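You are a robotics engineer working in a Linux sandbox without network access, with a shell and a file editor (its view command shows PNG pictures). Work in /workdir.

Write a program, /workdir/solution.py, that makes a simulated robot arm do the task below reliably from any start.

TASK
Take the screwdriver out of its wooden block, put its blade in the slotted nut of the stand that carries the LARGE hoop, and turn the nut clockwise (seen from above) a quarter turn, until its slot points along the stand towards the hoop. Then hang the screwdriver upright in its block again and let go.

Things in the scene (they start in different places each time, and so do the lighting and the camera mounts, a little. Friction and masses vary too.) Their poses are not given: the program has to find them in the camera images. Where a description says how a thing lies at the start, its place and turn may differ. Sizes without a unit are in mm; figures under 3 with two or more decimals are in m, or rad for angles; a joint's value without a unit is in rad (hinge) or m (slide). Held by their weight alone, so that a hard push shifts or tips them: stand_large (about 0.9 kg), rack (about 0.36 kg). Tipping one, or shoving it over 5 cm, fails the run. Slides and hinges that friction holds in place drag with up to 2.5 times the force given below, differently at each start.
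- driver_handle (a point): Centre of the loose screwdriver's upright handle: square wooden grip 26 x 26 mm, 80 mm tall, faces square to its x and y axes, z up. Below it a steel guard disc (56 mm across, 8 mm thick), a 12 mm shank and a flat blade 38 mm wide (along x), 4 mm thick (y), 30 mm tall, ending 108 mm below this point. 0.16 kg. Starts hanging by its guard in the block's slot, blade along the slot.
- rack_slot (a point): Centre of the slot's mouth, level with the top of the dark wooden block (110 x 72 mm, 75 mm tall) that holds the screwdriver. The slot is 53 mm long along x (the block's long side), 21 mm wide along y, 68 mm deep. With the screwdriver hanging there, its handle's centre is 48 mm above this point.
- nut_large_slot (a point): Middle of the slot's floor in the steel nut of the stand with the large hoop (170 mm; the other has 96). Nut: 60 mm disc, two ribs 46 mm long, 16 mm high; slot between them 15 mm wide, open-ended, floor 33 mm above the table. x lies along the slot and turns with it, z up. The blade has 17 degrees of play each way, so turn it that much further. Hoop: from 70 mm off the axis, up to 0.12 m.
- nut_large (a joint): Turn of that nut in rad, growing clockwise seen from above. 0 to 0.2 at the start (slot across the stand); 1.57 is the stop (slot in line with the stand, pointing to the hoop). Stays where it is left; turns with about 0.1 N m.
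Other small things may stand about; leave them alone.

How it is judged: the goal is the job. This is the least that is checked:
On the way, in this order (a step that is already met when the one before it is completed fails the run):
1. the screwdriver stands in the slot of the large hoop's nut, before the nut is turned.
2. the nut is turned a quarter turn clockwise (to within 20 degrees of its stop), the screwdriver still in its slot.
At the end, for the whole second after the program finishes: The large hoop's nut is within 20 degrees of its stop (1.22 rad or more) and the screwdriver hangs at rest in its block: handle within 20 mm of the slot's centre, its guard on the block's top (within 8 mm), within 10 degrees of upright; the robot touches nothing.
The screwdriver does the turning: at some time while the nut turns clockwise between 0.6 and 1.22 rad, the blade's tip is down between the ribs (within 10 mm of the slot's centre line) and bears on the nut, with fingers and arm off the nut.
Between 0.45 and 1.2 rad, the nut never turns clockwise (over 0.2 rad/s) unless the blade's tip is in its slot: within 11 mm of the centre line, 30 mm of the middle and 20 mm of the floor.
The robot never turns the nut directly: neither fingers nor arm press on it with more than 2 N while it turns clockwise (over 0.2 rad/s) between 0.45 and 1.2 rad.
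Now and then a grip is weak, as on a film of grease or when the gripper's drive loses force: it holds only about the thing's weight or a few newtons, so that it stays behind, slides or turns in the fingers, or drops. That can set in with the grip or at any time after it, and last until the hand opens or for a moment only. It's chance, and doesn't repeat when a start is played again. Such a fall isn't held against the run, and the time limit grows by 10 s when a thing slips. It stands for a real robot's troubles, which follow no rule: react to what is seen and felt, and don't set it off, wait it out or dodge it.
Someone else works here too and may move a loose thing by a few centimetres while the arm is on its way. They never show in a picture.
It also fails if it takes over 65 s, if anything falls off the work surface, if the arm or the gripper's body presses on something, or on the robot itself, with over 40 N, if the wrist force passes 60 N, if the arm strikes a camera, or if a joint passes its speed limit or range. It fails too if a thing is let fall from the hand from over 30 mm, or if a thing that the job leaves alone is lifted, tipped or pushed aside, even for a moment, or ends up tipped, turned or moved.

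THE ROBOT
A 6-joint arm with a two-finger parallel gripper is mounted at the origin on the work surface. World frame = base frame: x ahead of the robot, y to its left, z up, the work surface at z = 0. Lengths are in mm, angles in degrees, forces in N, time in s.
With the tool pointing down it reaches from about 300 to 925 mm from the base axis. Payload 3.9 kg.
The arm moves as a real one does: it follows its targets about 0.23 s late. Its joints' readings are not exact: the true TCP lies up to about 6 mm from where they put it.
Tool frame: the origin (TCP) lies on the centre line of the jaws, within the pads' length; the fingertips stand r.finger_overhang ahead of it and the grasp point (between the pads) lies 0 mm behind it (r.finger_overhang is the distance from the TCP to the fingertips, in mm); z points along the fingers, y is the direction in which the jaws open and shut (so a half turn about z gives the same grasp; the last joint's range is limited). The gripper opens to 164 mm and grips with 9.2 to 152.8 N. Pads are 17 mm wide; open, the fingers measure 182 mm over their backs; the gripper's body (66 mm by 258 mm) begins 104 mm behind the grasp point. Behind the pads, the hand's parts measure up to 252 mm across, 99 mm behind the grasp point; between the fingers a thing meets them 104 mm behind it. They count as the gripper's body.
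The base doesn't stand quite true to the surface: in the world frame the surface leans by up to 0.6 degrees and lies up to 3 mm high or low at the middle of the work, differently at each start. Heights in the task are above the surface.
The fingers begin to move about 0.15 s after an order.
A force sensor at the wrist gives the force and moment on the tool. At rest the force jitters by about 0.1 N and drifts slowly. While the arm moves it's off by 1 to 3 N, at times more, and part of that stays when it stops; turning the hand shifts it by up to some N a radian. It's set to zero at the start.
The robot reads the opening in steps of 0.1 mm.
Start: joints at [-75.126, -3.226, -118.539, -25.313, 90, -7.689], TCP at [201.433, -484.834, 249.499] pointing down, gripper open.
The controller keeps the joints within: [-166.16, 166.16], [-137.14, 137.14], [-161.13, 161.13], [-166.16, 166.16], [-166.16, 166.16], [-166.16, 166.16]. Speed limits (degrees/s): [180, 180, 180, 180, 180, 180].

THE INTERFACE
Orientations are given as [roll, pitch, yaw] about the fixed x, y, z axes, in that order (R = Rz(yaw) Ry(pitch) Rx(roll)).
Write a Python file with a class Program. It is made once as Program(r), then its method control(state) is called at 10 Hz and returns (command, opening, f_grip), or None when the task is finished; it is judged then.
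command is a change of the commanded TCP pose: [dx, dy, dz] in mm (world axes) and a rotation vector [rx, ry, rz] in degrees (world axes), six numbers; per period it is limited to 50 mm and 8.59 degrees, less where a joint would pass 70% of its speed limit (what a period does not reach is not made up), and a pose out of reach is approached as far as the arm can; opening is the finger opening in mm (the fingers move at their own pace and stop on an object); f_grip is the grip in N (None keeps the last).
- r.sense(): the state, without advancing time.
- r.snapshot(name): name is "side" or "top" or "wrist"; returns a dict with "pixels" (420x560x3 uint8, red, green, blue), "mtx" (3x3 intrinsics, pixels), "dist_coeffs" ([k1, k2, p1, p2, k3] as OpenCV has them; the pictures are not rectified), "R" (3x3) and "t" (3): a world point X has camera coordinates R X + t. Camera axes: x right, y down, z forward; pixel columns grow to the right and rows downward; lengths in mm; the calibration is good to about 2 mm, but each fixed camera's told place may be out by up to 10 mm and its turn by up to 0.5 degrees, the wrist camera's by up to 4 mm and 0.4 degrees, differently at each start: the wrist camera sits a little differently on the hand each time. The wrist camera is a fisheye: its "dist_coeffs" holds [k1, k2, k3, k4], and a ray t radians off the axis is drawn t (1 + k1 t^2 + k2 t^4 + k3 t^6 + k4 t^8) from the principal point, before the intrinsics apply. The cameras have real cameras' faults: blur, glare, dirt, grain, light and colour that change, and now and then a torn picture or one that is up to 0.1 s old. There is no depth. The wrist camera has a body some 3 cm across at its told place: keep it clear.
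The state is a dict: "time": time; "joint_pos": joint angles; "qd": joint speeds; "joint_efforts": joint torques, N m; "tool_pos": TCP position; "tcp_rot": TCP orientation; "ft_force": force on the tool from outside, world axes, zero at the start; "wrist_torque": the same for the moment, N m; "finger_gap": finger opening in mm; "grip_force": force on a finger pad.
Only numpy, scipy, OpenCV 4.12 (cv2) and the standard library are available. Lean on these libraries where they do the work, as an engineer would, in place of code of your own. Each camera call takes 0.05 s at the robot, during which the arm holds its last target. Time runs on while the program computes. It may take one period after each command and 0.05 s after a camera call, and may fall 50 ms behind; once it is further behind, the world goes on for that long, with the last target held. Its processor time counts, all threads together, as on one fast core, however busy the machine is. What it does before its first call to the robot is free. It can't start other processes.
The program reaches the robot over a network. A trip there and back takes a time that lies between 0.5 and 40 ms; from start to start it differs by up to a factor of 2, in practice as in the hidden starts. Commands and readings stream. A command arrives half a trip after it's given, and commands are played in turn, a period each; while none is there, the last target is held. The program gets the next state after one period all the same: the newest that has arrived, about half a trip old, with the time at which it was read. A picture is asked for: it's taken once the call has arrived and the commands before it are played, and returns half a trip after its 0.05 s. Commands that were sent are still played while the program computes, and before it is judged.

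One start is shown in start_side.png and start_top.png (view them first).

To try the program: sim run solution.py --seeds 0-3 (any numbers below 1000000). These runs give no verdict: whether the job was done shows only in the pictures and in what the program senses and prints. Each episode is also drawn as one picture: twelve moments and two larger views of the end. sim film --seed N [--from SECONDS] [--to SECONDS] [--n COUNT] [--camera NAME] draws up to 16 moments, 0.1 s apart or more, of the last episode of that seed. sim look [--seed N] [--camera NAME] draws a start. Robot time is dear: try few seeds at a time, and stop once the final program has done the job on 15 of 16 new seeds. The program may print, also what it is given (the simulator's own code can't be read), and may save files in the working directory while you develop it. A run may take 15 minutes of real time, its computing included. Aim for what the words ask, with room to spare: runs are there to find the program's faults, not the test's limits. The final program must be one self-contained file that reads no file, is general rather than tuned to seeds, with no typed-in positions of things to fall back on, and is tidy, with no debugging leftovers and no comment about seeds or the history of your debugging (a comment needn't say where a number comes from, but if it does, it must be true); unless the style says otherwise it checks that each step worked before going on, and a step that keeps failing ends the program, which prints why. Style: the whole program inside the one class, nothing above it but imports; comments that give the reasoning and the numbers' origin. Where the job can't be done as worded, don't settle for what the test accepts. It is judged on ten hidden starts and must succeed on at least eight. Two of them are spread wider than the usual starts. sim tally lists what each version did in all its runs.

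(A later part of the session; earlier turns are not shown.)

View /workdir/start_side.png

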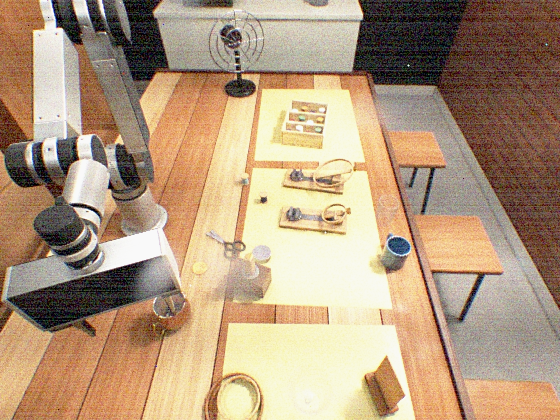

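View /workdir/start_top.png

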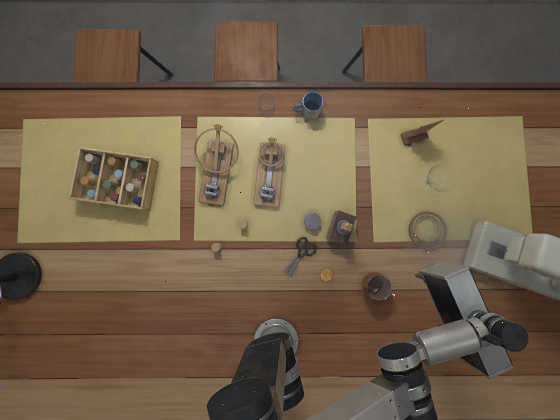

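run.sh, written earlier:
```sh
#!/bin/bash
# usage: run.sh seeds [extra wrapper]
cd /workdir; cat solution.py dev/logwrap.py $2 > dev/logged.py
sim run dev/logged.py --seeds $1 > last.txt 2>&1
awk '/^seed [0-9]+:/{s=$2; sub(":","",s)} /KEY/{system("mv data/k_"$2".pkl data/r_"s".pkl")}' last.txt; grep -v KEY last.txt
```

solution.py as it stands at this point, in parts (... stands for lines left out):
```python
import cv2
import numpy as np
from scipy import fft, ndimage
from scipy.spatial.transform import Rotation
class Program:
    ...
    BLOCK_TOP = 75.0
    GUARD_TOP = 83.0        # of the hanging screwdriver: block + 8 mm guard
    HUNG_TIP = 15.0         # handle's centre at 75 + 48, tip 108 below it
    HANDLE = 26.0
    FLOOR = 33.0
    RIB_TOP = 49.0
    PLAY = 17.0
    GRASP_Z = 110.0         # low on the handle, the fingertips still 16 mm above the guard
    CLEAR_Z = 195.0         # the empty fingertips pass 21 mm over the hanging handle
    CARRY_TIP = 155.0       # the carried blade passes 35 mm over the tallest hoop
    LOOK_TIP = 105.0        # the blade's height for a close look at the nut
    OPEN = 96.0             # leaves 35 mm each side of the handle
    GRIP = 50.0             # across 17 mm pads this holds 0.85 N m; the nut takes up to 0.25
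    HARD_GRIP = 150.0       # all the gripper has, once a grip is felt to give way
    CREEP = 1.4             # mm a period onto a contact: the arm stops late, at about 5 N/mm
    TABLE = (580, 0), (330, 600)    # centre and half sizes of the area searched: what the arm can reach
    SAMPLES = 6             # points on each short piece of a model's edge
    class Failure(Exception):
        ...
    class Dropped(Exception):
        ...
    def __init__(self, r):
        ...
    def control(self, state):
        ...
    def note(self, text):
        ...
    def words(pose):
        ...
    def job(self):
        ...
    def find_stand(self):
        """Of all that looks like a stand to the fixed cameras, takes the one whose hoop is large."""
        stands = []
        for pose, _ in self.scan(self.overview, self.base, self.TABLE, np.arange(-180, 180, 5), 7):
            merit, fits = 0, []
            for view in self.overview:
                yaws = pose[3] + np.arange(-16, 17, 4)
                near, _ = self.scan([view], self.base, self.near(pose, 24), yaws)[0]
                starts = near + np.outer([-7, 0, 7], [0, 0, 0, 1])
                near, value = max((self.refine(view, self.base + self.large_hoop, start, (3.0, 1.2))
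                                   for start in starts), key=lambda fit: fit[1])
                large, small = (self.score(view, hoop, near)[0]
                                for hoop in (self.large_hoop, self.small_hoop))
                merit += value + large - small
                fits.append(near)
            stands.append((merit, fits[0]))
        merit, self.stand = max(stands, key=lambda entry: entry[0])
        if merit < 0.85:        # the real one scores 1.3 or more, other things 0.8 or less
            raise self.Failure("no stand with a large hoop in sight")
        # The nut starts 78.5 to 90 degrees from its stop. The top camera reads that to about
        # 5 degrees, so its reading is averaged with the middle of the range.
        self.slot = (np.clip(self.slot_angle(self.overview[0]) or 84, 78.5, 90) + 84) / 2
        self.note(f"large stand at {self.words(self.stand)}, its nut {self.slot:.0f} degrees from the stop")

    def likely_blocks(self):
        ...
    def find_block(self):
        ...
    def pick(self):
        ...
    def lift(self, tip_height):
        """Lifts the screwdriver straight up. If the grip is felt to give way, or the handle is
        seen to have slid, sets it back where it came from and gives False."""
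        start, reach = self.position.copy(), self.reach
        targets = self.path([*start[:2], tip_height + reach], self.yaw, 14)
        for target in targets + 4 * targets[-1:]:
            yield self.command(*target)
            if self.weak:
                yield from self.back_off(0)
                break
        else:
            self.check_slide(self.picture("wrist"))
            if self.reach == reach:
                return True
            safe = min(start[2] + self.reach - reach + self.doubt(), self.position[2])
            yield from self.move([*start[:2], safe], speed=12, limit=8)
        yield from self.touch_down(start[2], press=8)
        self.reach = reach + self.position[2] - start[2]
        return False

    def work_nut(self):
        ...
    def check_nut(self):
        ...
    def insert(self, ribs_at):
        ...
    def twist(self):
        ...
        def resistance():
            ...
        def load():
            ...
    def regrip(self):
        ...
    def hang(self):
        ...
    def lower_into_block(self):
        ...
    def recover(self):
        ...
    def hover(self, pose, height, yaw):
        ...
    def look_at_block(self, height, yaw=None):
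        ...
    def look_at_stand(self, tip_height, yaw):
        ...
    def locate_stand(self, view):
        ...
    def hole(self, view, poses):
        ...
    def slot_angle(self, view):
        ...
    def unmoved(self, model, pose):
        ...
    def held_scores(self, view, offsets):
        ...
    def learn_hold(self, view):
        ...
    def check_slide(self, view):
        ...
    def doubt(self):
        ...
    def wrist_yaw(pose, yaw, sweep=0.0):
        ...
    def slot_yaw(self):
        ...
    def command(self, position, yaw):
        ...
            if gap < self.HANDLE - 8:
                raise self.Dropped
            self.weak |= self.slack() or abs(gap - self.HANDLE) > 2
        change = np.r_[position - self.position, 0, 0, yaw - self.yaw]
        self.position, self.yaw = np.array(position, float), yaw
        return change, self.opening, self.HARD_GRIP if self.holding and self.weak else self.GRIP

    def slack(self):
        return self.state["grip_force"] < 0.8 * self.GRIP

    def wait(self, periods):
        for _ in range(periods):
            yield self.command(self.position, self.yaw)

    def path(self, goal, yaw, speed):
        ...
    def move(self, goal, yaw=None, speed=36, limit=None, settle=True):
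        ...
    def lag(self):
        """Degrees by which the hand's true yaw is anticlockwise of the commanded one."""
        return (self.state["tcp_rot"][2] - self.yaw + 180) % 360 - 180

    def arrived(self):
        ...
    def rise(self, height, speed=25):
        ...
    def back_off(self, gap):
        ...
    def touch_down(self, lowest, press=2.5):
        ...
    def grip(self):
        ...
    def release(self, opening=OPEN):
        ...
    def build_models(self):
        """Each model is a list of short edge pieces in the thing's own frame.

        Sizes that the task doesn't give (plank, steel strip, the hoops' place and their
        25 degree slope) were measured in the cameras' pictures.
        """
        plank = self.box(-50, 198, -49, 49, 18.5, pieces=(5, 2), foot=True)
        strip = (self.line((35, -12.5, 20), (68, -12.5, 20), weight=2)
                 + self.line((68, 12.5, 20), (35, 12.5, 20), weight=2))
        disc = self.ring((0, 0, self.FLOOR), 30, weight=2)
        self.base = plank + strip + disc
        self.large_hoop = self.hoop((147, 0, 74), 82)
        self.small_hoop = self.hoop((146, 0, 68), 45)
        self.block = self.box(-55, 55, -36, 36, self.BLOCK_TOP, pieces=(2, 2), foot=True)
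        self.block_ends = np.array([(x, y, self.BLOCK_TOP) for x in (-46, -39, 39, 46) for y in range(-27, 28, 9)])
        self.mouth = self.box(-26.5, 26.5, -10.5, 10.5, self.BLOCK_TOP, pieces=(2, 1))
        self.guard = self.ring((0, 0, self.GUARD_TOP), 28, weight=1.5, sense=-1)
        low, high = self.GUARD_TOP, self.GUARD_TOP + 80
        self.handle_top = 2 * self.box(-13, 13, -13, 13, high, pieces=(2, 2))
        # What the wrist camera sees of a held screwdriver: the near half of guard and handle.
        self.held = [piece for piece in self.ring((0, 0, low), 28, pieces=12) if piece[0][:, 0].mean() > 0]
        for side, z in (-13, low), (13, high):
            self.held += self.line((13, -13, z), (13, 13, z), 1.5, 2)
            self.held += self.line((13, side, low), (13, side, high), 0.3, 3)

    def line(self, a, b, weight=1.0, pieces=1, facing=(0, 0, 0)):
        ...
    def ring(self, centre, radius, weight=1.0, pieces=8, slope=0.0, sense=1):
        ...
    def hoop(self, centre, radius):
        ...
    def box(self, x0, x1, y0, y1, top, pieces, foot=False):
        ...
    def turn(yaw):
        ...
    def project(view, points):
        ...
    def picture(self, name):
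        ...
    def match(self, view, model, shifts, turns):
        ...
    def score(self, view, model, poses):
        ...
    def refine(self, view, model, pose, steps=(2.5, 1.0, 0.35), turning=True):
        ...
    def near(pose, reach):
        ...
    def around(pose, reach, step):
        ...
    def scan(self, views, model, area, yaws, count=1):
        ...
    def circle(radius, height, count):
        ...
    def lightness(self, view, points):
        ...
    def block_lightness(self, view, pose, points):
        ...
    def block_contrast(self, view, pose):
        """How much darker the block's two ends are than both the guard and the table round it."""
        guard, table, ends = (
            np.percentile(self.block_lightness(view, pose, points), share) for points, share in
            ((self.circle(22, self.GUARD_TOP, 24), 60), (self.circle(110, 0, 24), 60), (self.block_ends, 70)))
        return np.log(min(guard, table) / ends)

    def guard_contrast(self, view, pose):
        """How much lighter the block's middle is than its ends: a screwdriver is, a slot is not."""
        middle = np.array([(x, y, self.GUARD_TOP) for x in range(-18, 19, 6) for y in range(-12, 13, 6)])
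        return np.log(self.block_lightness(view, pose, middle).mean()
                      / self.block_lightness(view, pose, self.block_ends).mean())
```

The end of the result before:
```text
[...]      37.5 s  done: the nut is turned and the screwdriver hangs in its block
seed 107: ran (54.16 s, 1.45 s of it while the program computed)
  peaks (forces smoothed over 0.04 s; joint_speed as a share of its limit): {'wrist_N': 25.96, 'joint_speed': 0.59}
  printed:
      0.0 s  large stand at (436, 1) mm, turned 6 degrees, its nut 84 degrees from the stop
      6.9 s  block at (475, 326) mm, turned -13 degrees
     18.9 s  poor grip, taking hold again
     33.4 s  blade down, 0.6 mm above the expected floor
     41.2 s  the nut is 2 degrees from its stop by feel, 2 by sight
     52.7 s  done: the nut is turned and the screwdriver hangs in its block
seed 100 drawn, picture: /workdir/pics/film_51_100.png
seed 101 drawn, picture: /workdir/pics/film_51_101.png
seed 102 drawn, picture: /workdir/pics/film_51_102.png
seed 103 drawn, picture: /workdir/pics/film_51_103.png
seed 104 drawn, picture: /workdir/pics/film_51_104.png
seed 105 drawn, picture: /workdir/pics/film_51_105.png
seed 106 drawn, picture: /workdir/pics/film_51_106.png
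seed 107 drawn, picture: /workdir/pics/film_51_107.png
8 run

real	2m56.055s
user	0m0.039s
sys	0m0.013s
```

```bash
cd /workdir; cat > dev/ends.py <<'E'
import cv2,numpy as np,sys,glob
w=[]
for f in sys.argv[1:]:
    a=cv2.imread(f); t=cv2.resize(a[790:990,740:1020],None,fx=2.6,fy=2.6,interpolation=cv2.INTER_CUBIC); s=cv2.resize(a[470:600,1000:1130],(520,520),interpolation=cv2.INTER_CUBIC)
    im=np.hstack([t,s[:,100:400]]); cv2.putText(im,f.split('_')[-1],(5,25),0,.9,(255,0,0),2); w.append(im)
cv2.imwrite('m.png',np.vstack([np.hstack(w[i:i+2]) for i in range(0,len(w),2)]))
E
python3 dev/ends.py pics/film_51_10?.png; sim film --seed 107 --from 9 --to 20 --n 12 --camera side
```

View /workdir/m.png

```text
picture: /workdir/pics/part_1_107.png
```

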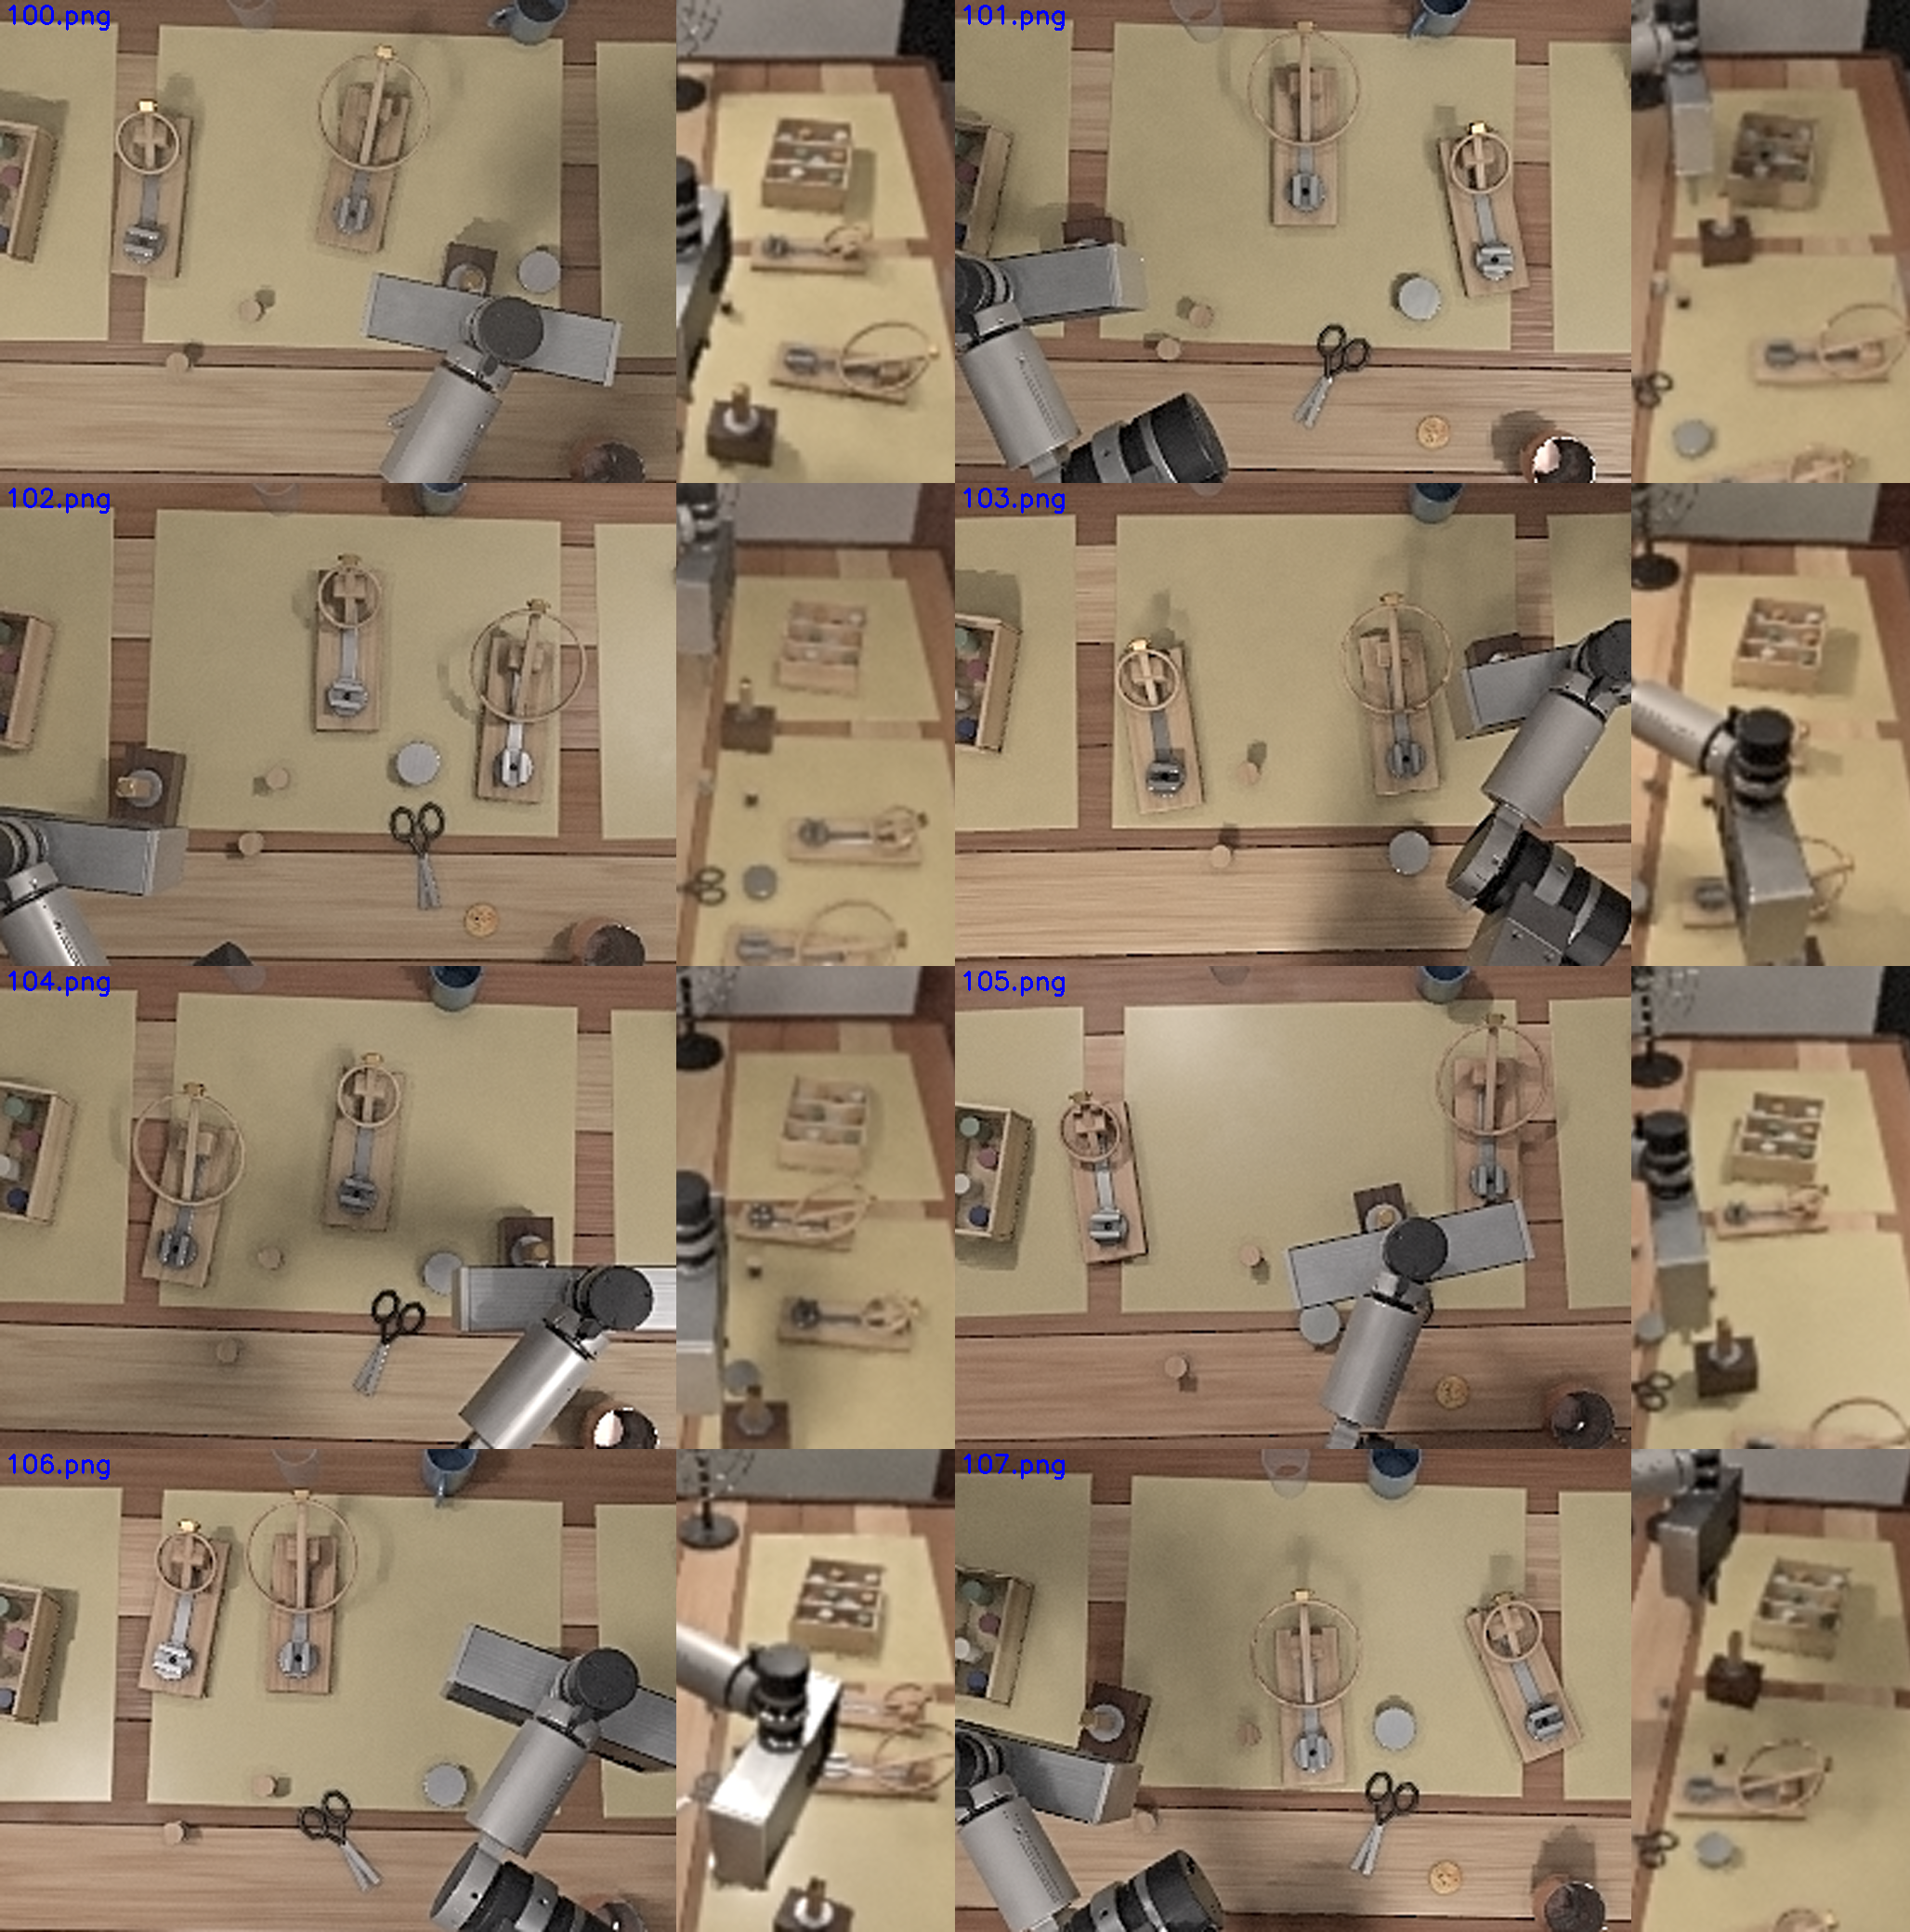

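View /workdir/pics/part_1_107.png

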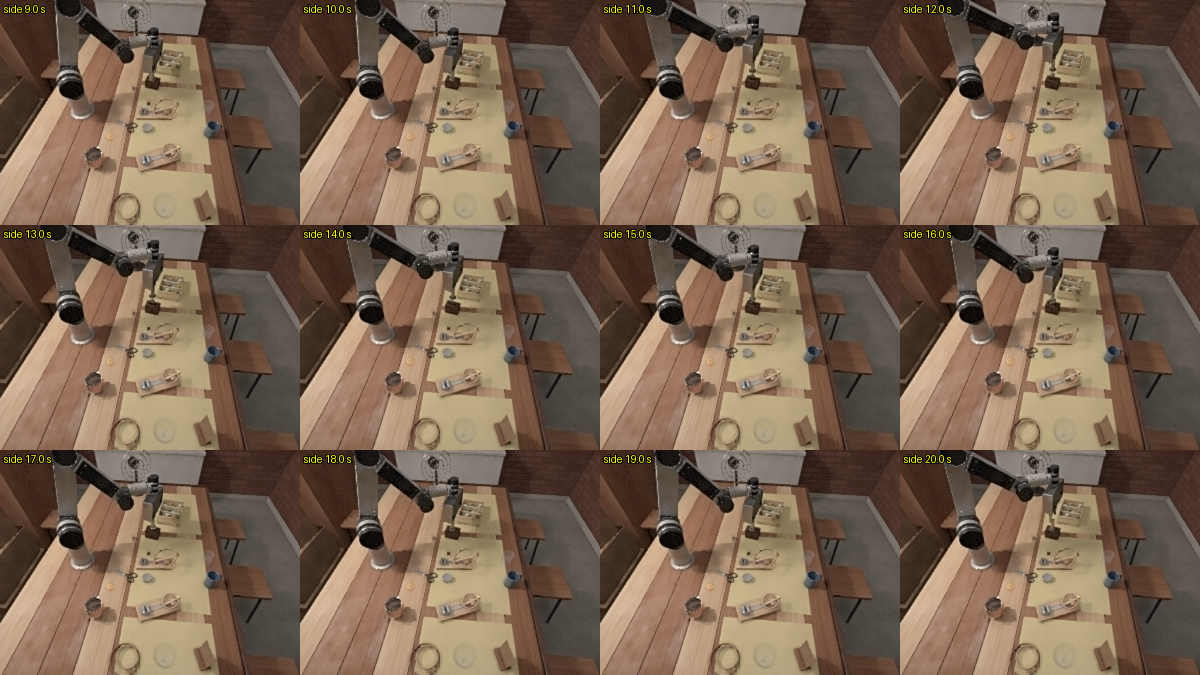

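```bash
cd /workdir; python3 - <<'E'
s=open('solution.py').read()
def rep(a,b):
    global s
    assert s.count(a)==1,a
    s=s.replace(a,b)
def cut(a,b,new=''):
    global s
    i=s.index(a); j=s.index(b,i); s=s[:i]+new+s[j:]
cut('''        else:
            self.check_slide(self.picture("wrist"))''','        yield from self.touch_down(start[2], press=8)','''        self.check_slide(self.picture("wrist"))
        if not self.weak:
            return True
        safe = start[2] + self.reach - reach + 30       # a slide of under 30 mm may go unseen
        if safe < self.position[2]:
            yield from self.move([*start[:2], safe], speed=12, limit=8)
''')
rep('''        self.block_ends = np.array([(x, y, self.BLOCK_TOP) for x in (-46, -39, 39, 46) for y in range(-27, 28, 9)])
''','''        self.block_ends = np.array([(x, y, self.BLOCK_TOP)
                                    for x in (-46, -39, 39, 46) for y in range(-27, 28, 9)])
''')
cut("        guard, table, ends = (","    def guard_contrast",'''        guard = np.percentile(self.block_lightness(view, pose, self.circle(22, self.GUARD_TOP, 24)), 60)
        table = np.percentile(self.block_lightness(view, pose, self.circle(110, 0, 24)), 60)
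        ends = np.percentile(self.block_lightness(view, pose, self.block_ends), 70)
        return np.log(min(guard, table) / ends)

''')
rep('''    def slack(self):
''','''    def slack(self):
        """A sound grip reads within a newton or two of what was ordered."""
''')
rep("Degrees by which the hand's true yaw is","Degrees by which the hand's measured yaw is")
rep("# the real one scores 1.3 or more, other things 0.8 or less","# the real one scores about 1.4, other things up to about 0.8")
open('solution.py','w').write(s)
E
awk 'length>110' solution.py; grep -n -i -e seed -e DBG solution.py
cat > dev/w_late.py <<'E'

_B2=Program
class Program(_B2):
    used=False; fake=0
    def control(s,st):
        st=dict(st); tag=s._st[-1][0] if s._st else ''
        if not s.used and tag.endswith('pick/lift') and st['tool_pos'][2]>215: s.used=True; s.fake=2
        if s.fake: s.fake-=1; st['grip_force']=20
        return super().control(st)
E
dev/run.sh 107 dev/w_late.py; sim run solution.py --seeds 200-207
```

```text
seed 107: ran (55.71 s, 0.86 s of it while the program computed)
  peaks (forces smoothed over 0.04 s; joint_speed as a share of its limit): {'wrist_N': 25.19, 'joint_speed': 0.59}
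  printed:
      0.0 s  large stand at (436, 1) mm, turned 6 degrees, its nut 84 degrees from the stop
      6.4 s  block at (475, 326) mm, turned -12 degrees
     15.6 s  poor grip, taking hold again
     20.6 s  poor grip, taking hold again
     35.1 s  blade down, 0.6 mm above the expected floor
     43.0 s  the nut is 1 degrees from its stop by feel, 1 by sight
     54.2 s  done: the nut is turned and the screwdriver hangs in its block
seed 107 drawn, picture: /workdir/pics/film_52_107.png
1 run
grip 107 [(48, 9.3), (18, 10.8), (150, 11.1), (48, 15.7), (24, 20.6), (18, 20.7), (48, 25.4)] max tq 0.25
seed 200: ran (40.58 s, 1.02 s of it while the program computed)
  peaks (forces smoothed over 0.04 s; joint_speed as a share of its limit): {'wrist_N': 20.72, 'joint_speed': 0.44}
  printed:
      0.0 s  large stand at (607, 257) mm, turned -7 degrees, its nut 84 degrees from the stop
      5.7 s  block at (603, -378) mm, turned -11 degrees
     18.9 s  blade down, -1.0 mm above the expected floor
     26.9 s  the nut is 0 degrees from its stop by feel, 0 by sight
     39.1 s  done: the nut is turned and the screwdriver hangs in its block
seed 201: ran (42.23 s, 0.94 s of it while the program computed)
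  peaks (forces smoothed over 0.04 s; joint_speed as a share of its limit): {'wrist_N': 29.15, 'joint_speed': 0.46}
  printed:
      0.0 s  large stand at (564, -331) mm, turned 2 degrees, its nut 82 degrees from the stop
      6.7 s  block at (526, 316) mm, turned 2 degrees
     20.6 s  blade down, -3.8 mm above the expected floor
     28.6 s  the nut is 1 degrees from its stop by feel, -1 by sight
     40.8 s  done: the nut is turned and the screwdriver hangs in its block
seed 202: ran (44.23 s, 1.02 s of it while the program computed)
  peaks (forces smoothed over 0.04 s; joint_speed as a share of its limit): {'wrist_N': 13.78, 'joint_speed': 0.45}
  printed:
      0.0 s  large stand at (601, -360) mm, turned 4 degrees, its nut 84 degrees from the stop
      6.7 s  block at (507, 314) mm, turned 13 degrees
     20.7 s  blade down, -1.6 mm above the expected floor
     27.5 s  the grip gave way, taking hold again in the nut's slot
     30.4 s  the nut is 5 degrees from its stop by feel, 5 by sight
     42.7 s  done: the nut is turned and the screwdriver hangs in its block
seed 203: ran (45.44 s, 0.92 s of it while the program computed)
  peaks (forces smoothed over 0.04 s; joint_speed as a share of its limit): {'wrist_N': 23.65, 'joint_speed': 0.45}; upsets: ['stand_large was moved 23 mm at 16.7 s']
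  printed:
      0.0 s  large stand at (528, -353) mm, turned -7 degrees, its nut 84 degrees from the stop
      7.1 s  block at (616, 326) mm, turned -17 degrees
     17.7 s  the nut is not where it was seen, looking again
     23.5 s  blade down, 2.8 mm above the expected floor
     31.5 s  the nut is 2 degrees from its stop by feel, -2 by sight
     44.0 s  done: the nut is turned and the screwdriver hangs in its block
seed 204: ran (39.63 s, 1.08 s of it while the program computed)
  peaks (forces smoothed over 0.04 s; joint_speed as a share of its limit): {'wrist_N': 19.32, 'joint_speed': 0.58}
  printed:
      0.0 s  large stand at (409, -225) mm, turned -7 degrees, its nut 84 degrees from the stop
      6.0 s  block at (657, 4) mm, turned -20 degrees
     18.9 s  blade down, -1.7 mm above the expected floor
     26.8 s  the nut is 1 degrees from its stop by feel, 0 by sight
     38.1 s  done: the nut is turned and the screwdriver hangs in its block
seed 205: ran (38.03 s, 0.96 s of it while the program computed)
  peaks (forces smoothed over 0.04 s; joint_speed as a share of its limit): {'wrist_N': 26.93, 'joint_speed': 0.48}; upsets: ['stand_large was moved 21 mm at 12.4 s']
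  printed:
      0.0 s  large stand at (482, 34) mm, turned -7 degrees, its nut 85 degrees from the stop
      5.1 s  block at (399, -270) mm, turned 6 degrees
     17.2 s  blade down, 0.6 mm above the expected floor
     25.4 s  the nut is 1 degrees from its stop by feel, 1 by sight
     36.5 s  done: the nut is turned and the screwdriver hangs in its block
seed 206: ran (42.02 s, 0.97 s of it while the program computed)
  peaks (forces smoothed over 0.04 s; joint_speed as a share of its limit): {'wrist_N': 26.78, 'joint_speed': 0.5}; upsets: ['stand_large was moved 22 mm at 14.6 s']
  printed:
      0.0 s  large stand at (563, -238) mm, turned -5 degrees, its nut 84 degrees from the stop
      6.2 s  block at (617, 41) mm, turned 22 degrees
     15.6 s  the nut is not where it was seen, looking again
     21.6 s  blade down, -0.1 mm above the expected floor
     29.6 s  the nut is 2 degrees from its stop by feel, 0 by sight
     40.5 s  done: the nut is turned and the screwdriver hangs in its block
seed 207: ran (42.11 s, 1.09 s of it while the program computed)
  peaks (forces smoothed over 0.04 s; joint_speed as a share of its limit): {'wrist_N': 25.32, 'joint_speed': 0.46}; upsets: ['stand_large was moved 16 mm at 3.0 s']
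  printed:
      0.0 s  large stand at (618, -36) mm, turned 2 degrees, its nut 82 degrees from the stop
      6.8 s  block at (445, 394) mm, turned 4 degrees
     20.7 s  blade down, -1.3 mm above the expected floor
     29.0 s  the nut is 1 degrees from its stop by feel, -1 by sight
     40.6 s  done: the nut is turned and the screwdriver hangs in its block
seed 200 drawn, picture: /workdir/pics/film_60_200.png
seed 201 drawn, picture: /workdir/pics/film_60_201.png
seed 202 drawn, picture: /workdir/pics/film_60_202.png
seed 203 drawn, picture: /workdir/pics/film_60_203.png
seed 204 drawn, picture: /workdir/pics/film_60_204.png
seed 205 drawn, picture: /workdir/pics/film_60_205.png
seed 206 drawn, picture: /workdir/pics/film_60_206.png
seed 207 drawn, picture: /workdir/pics/film_60_207.png
8 run
```

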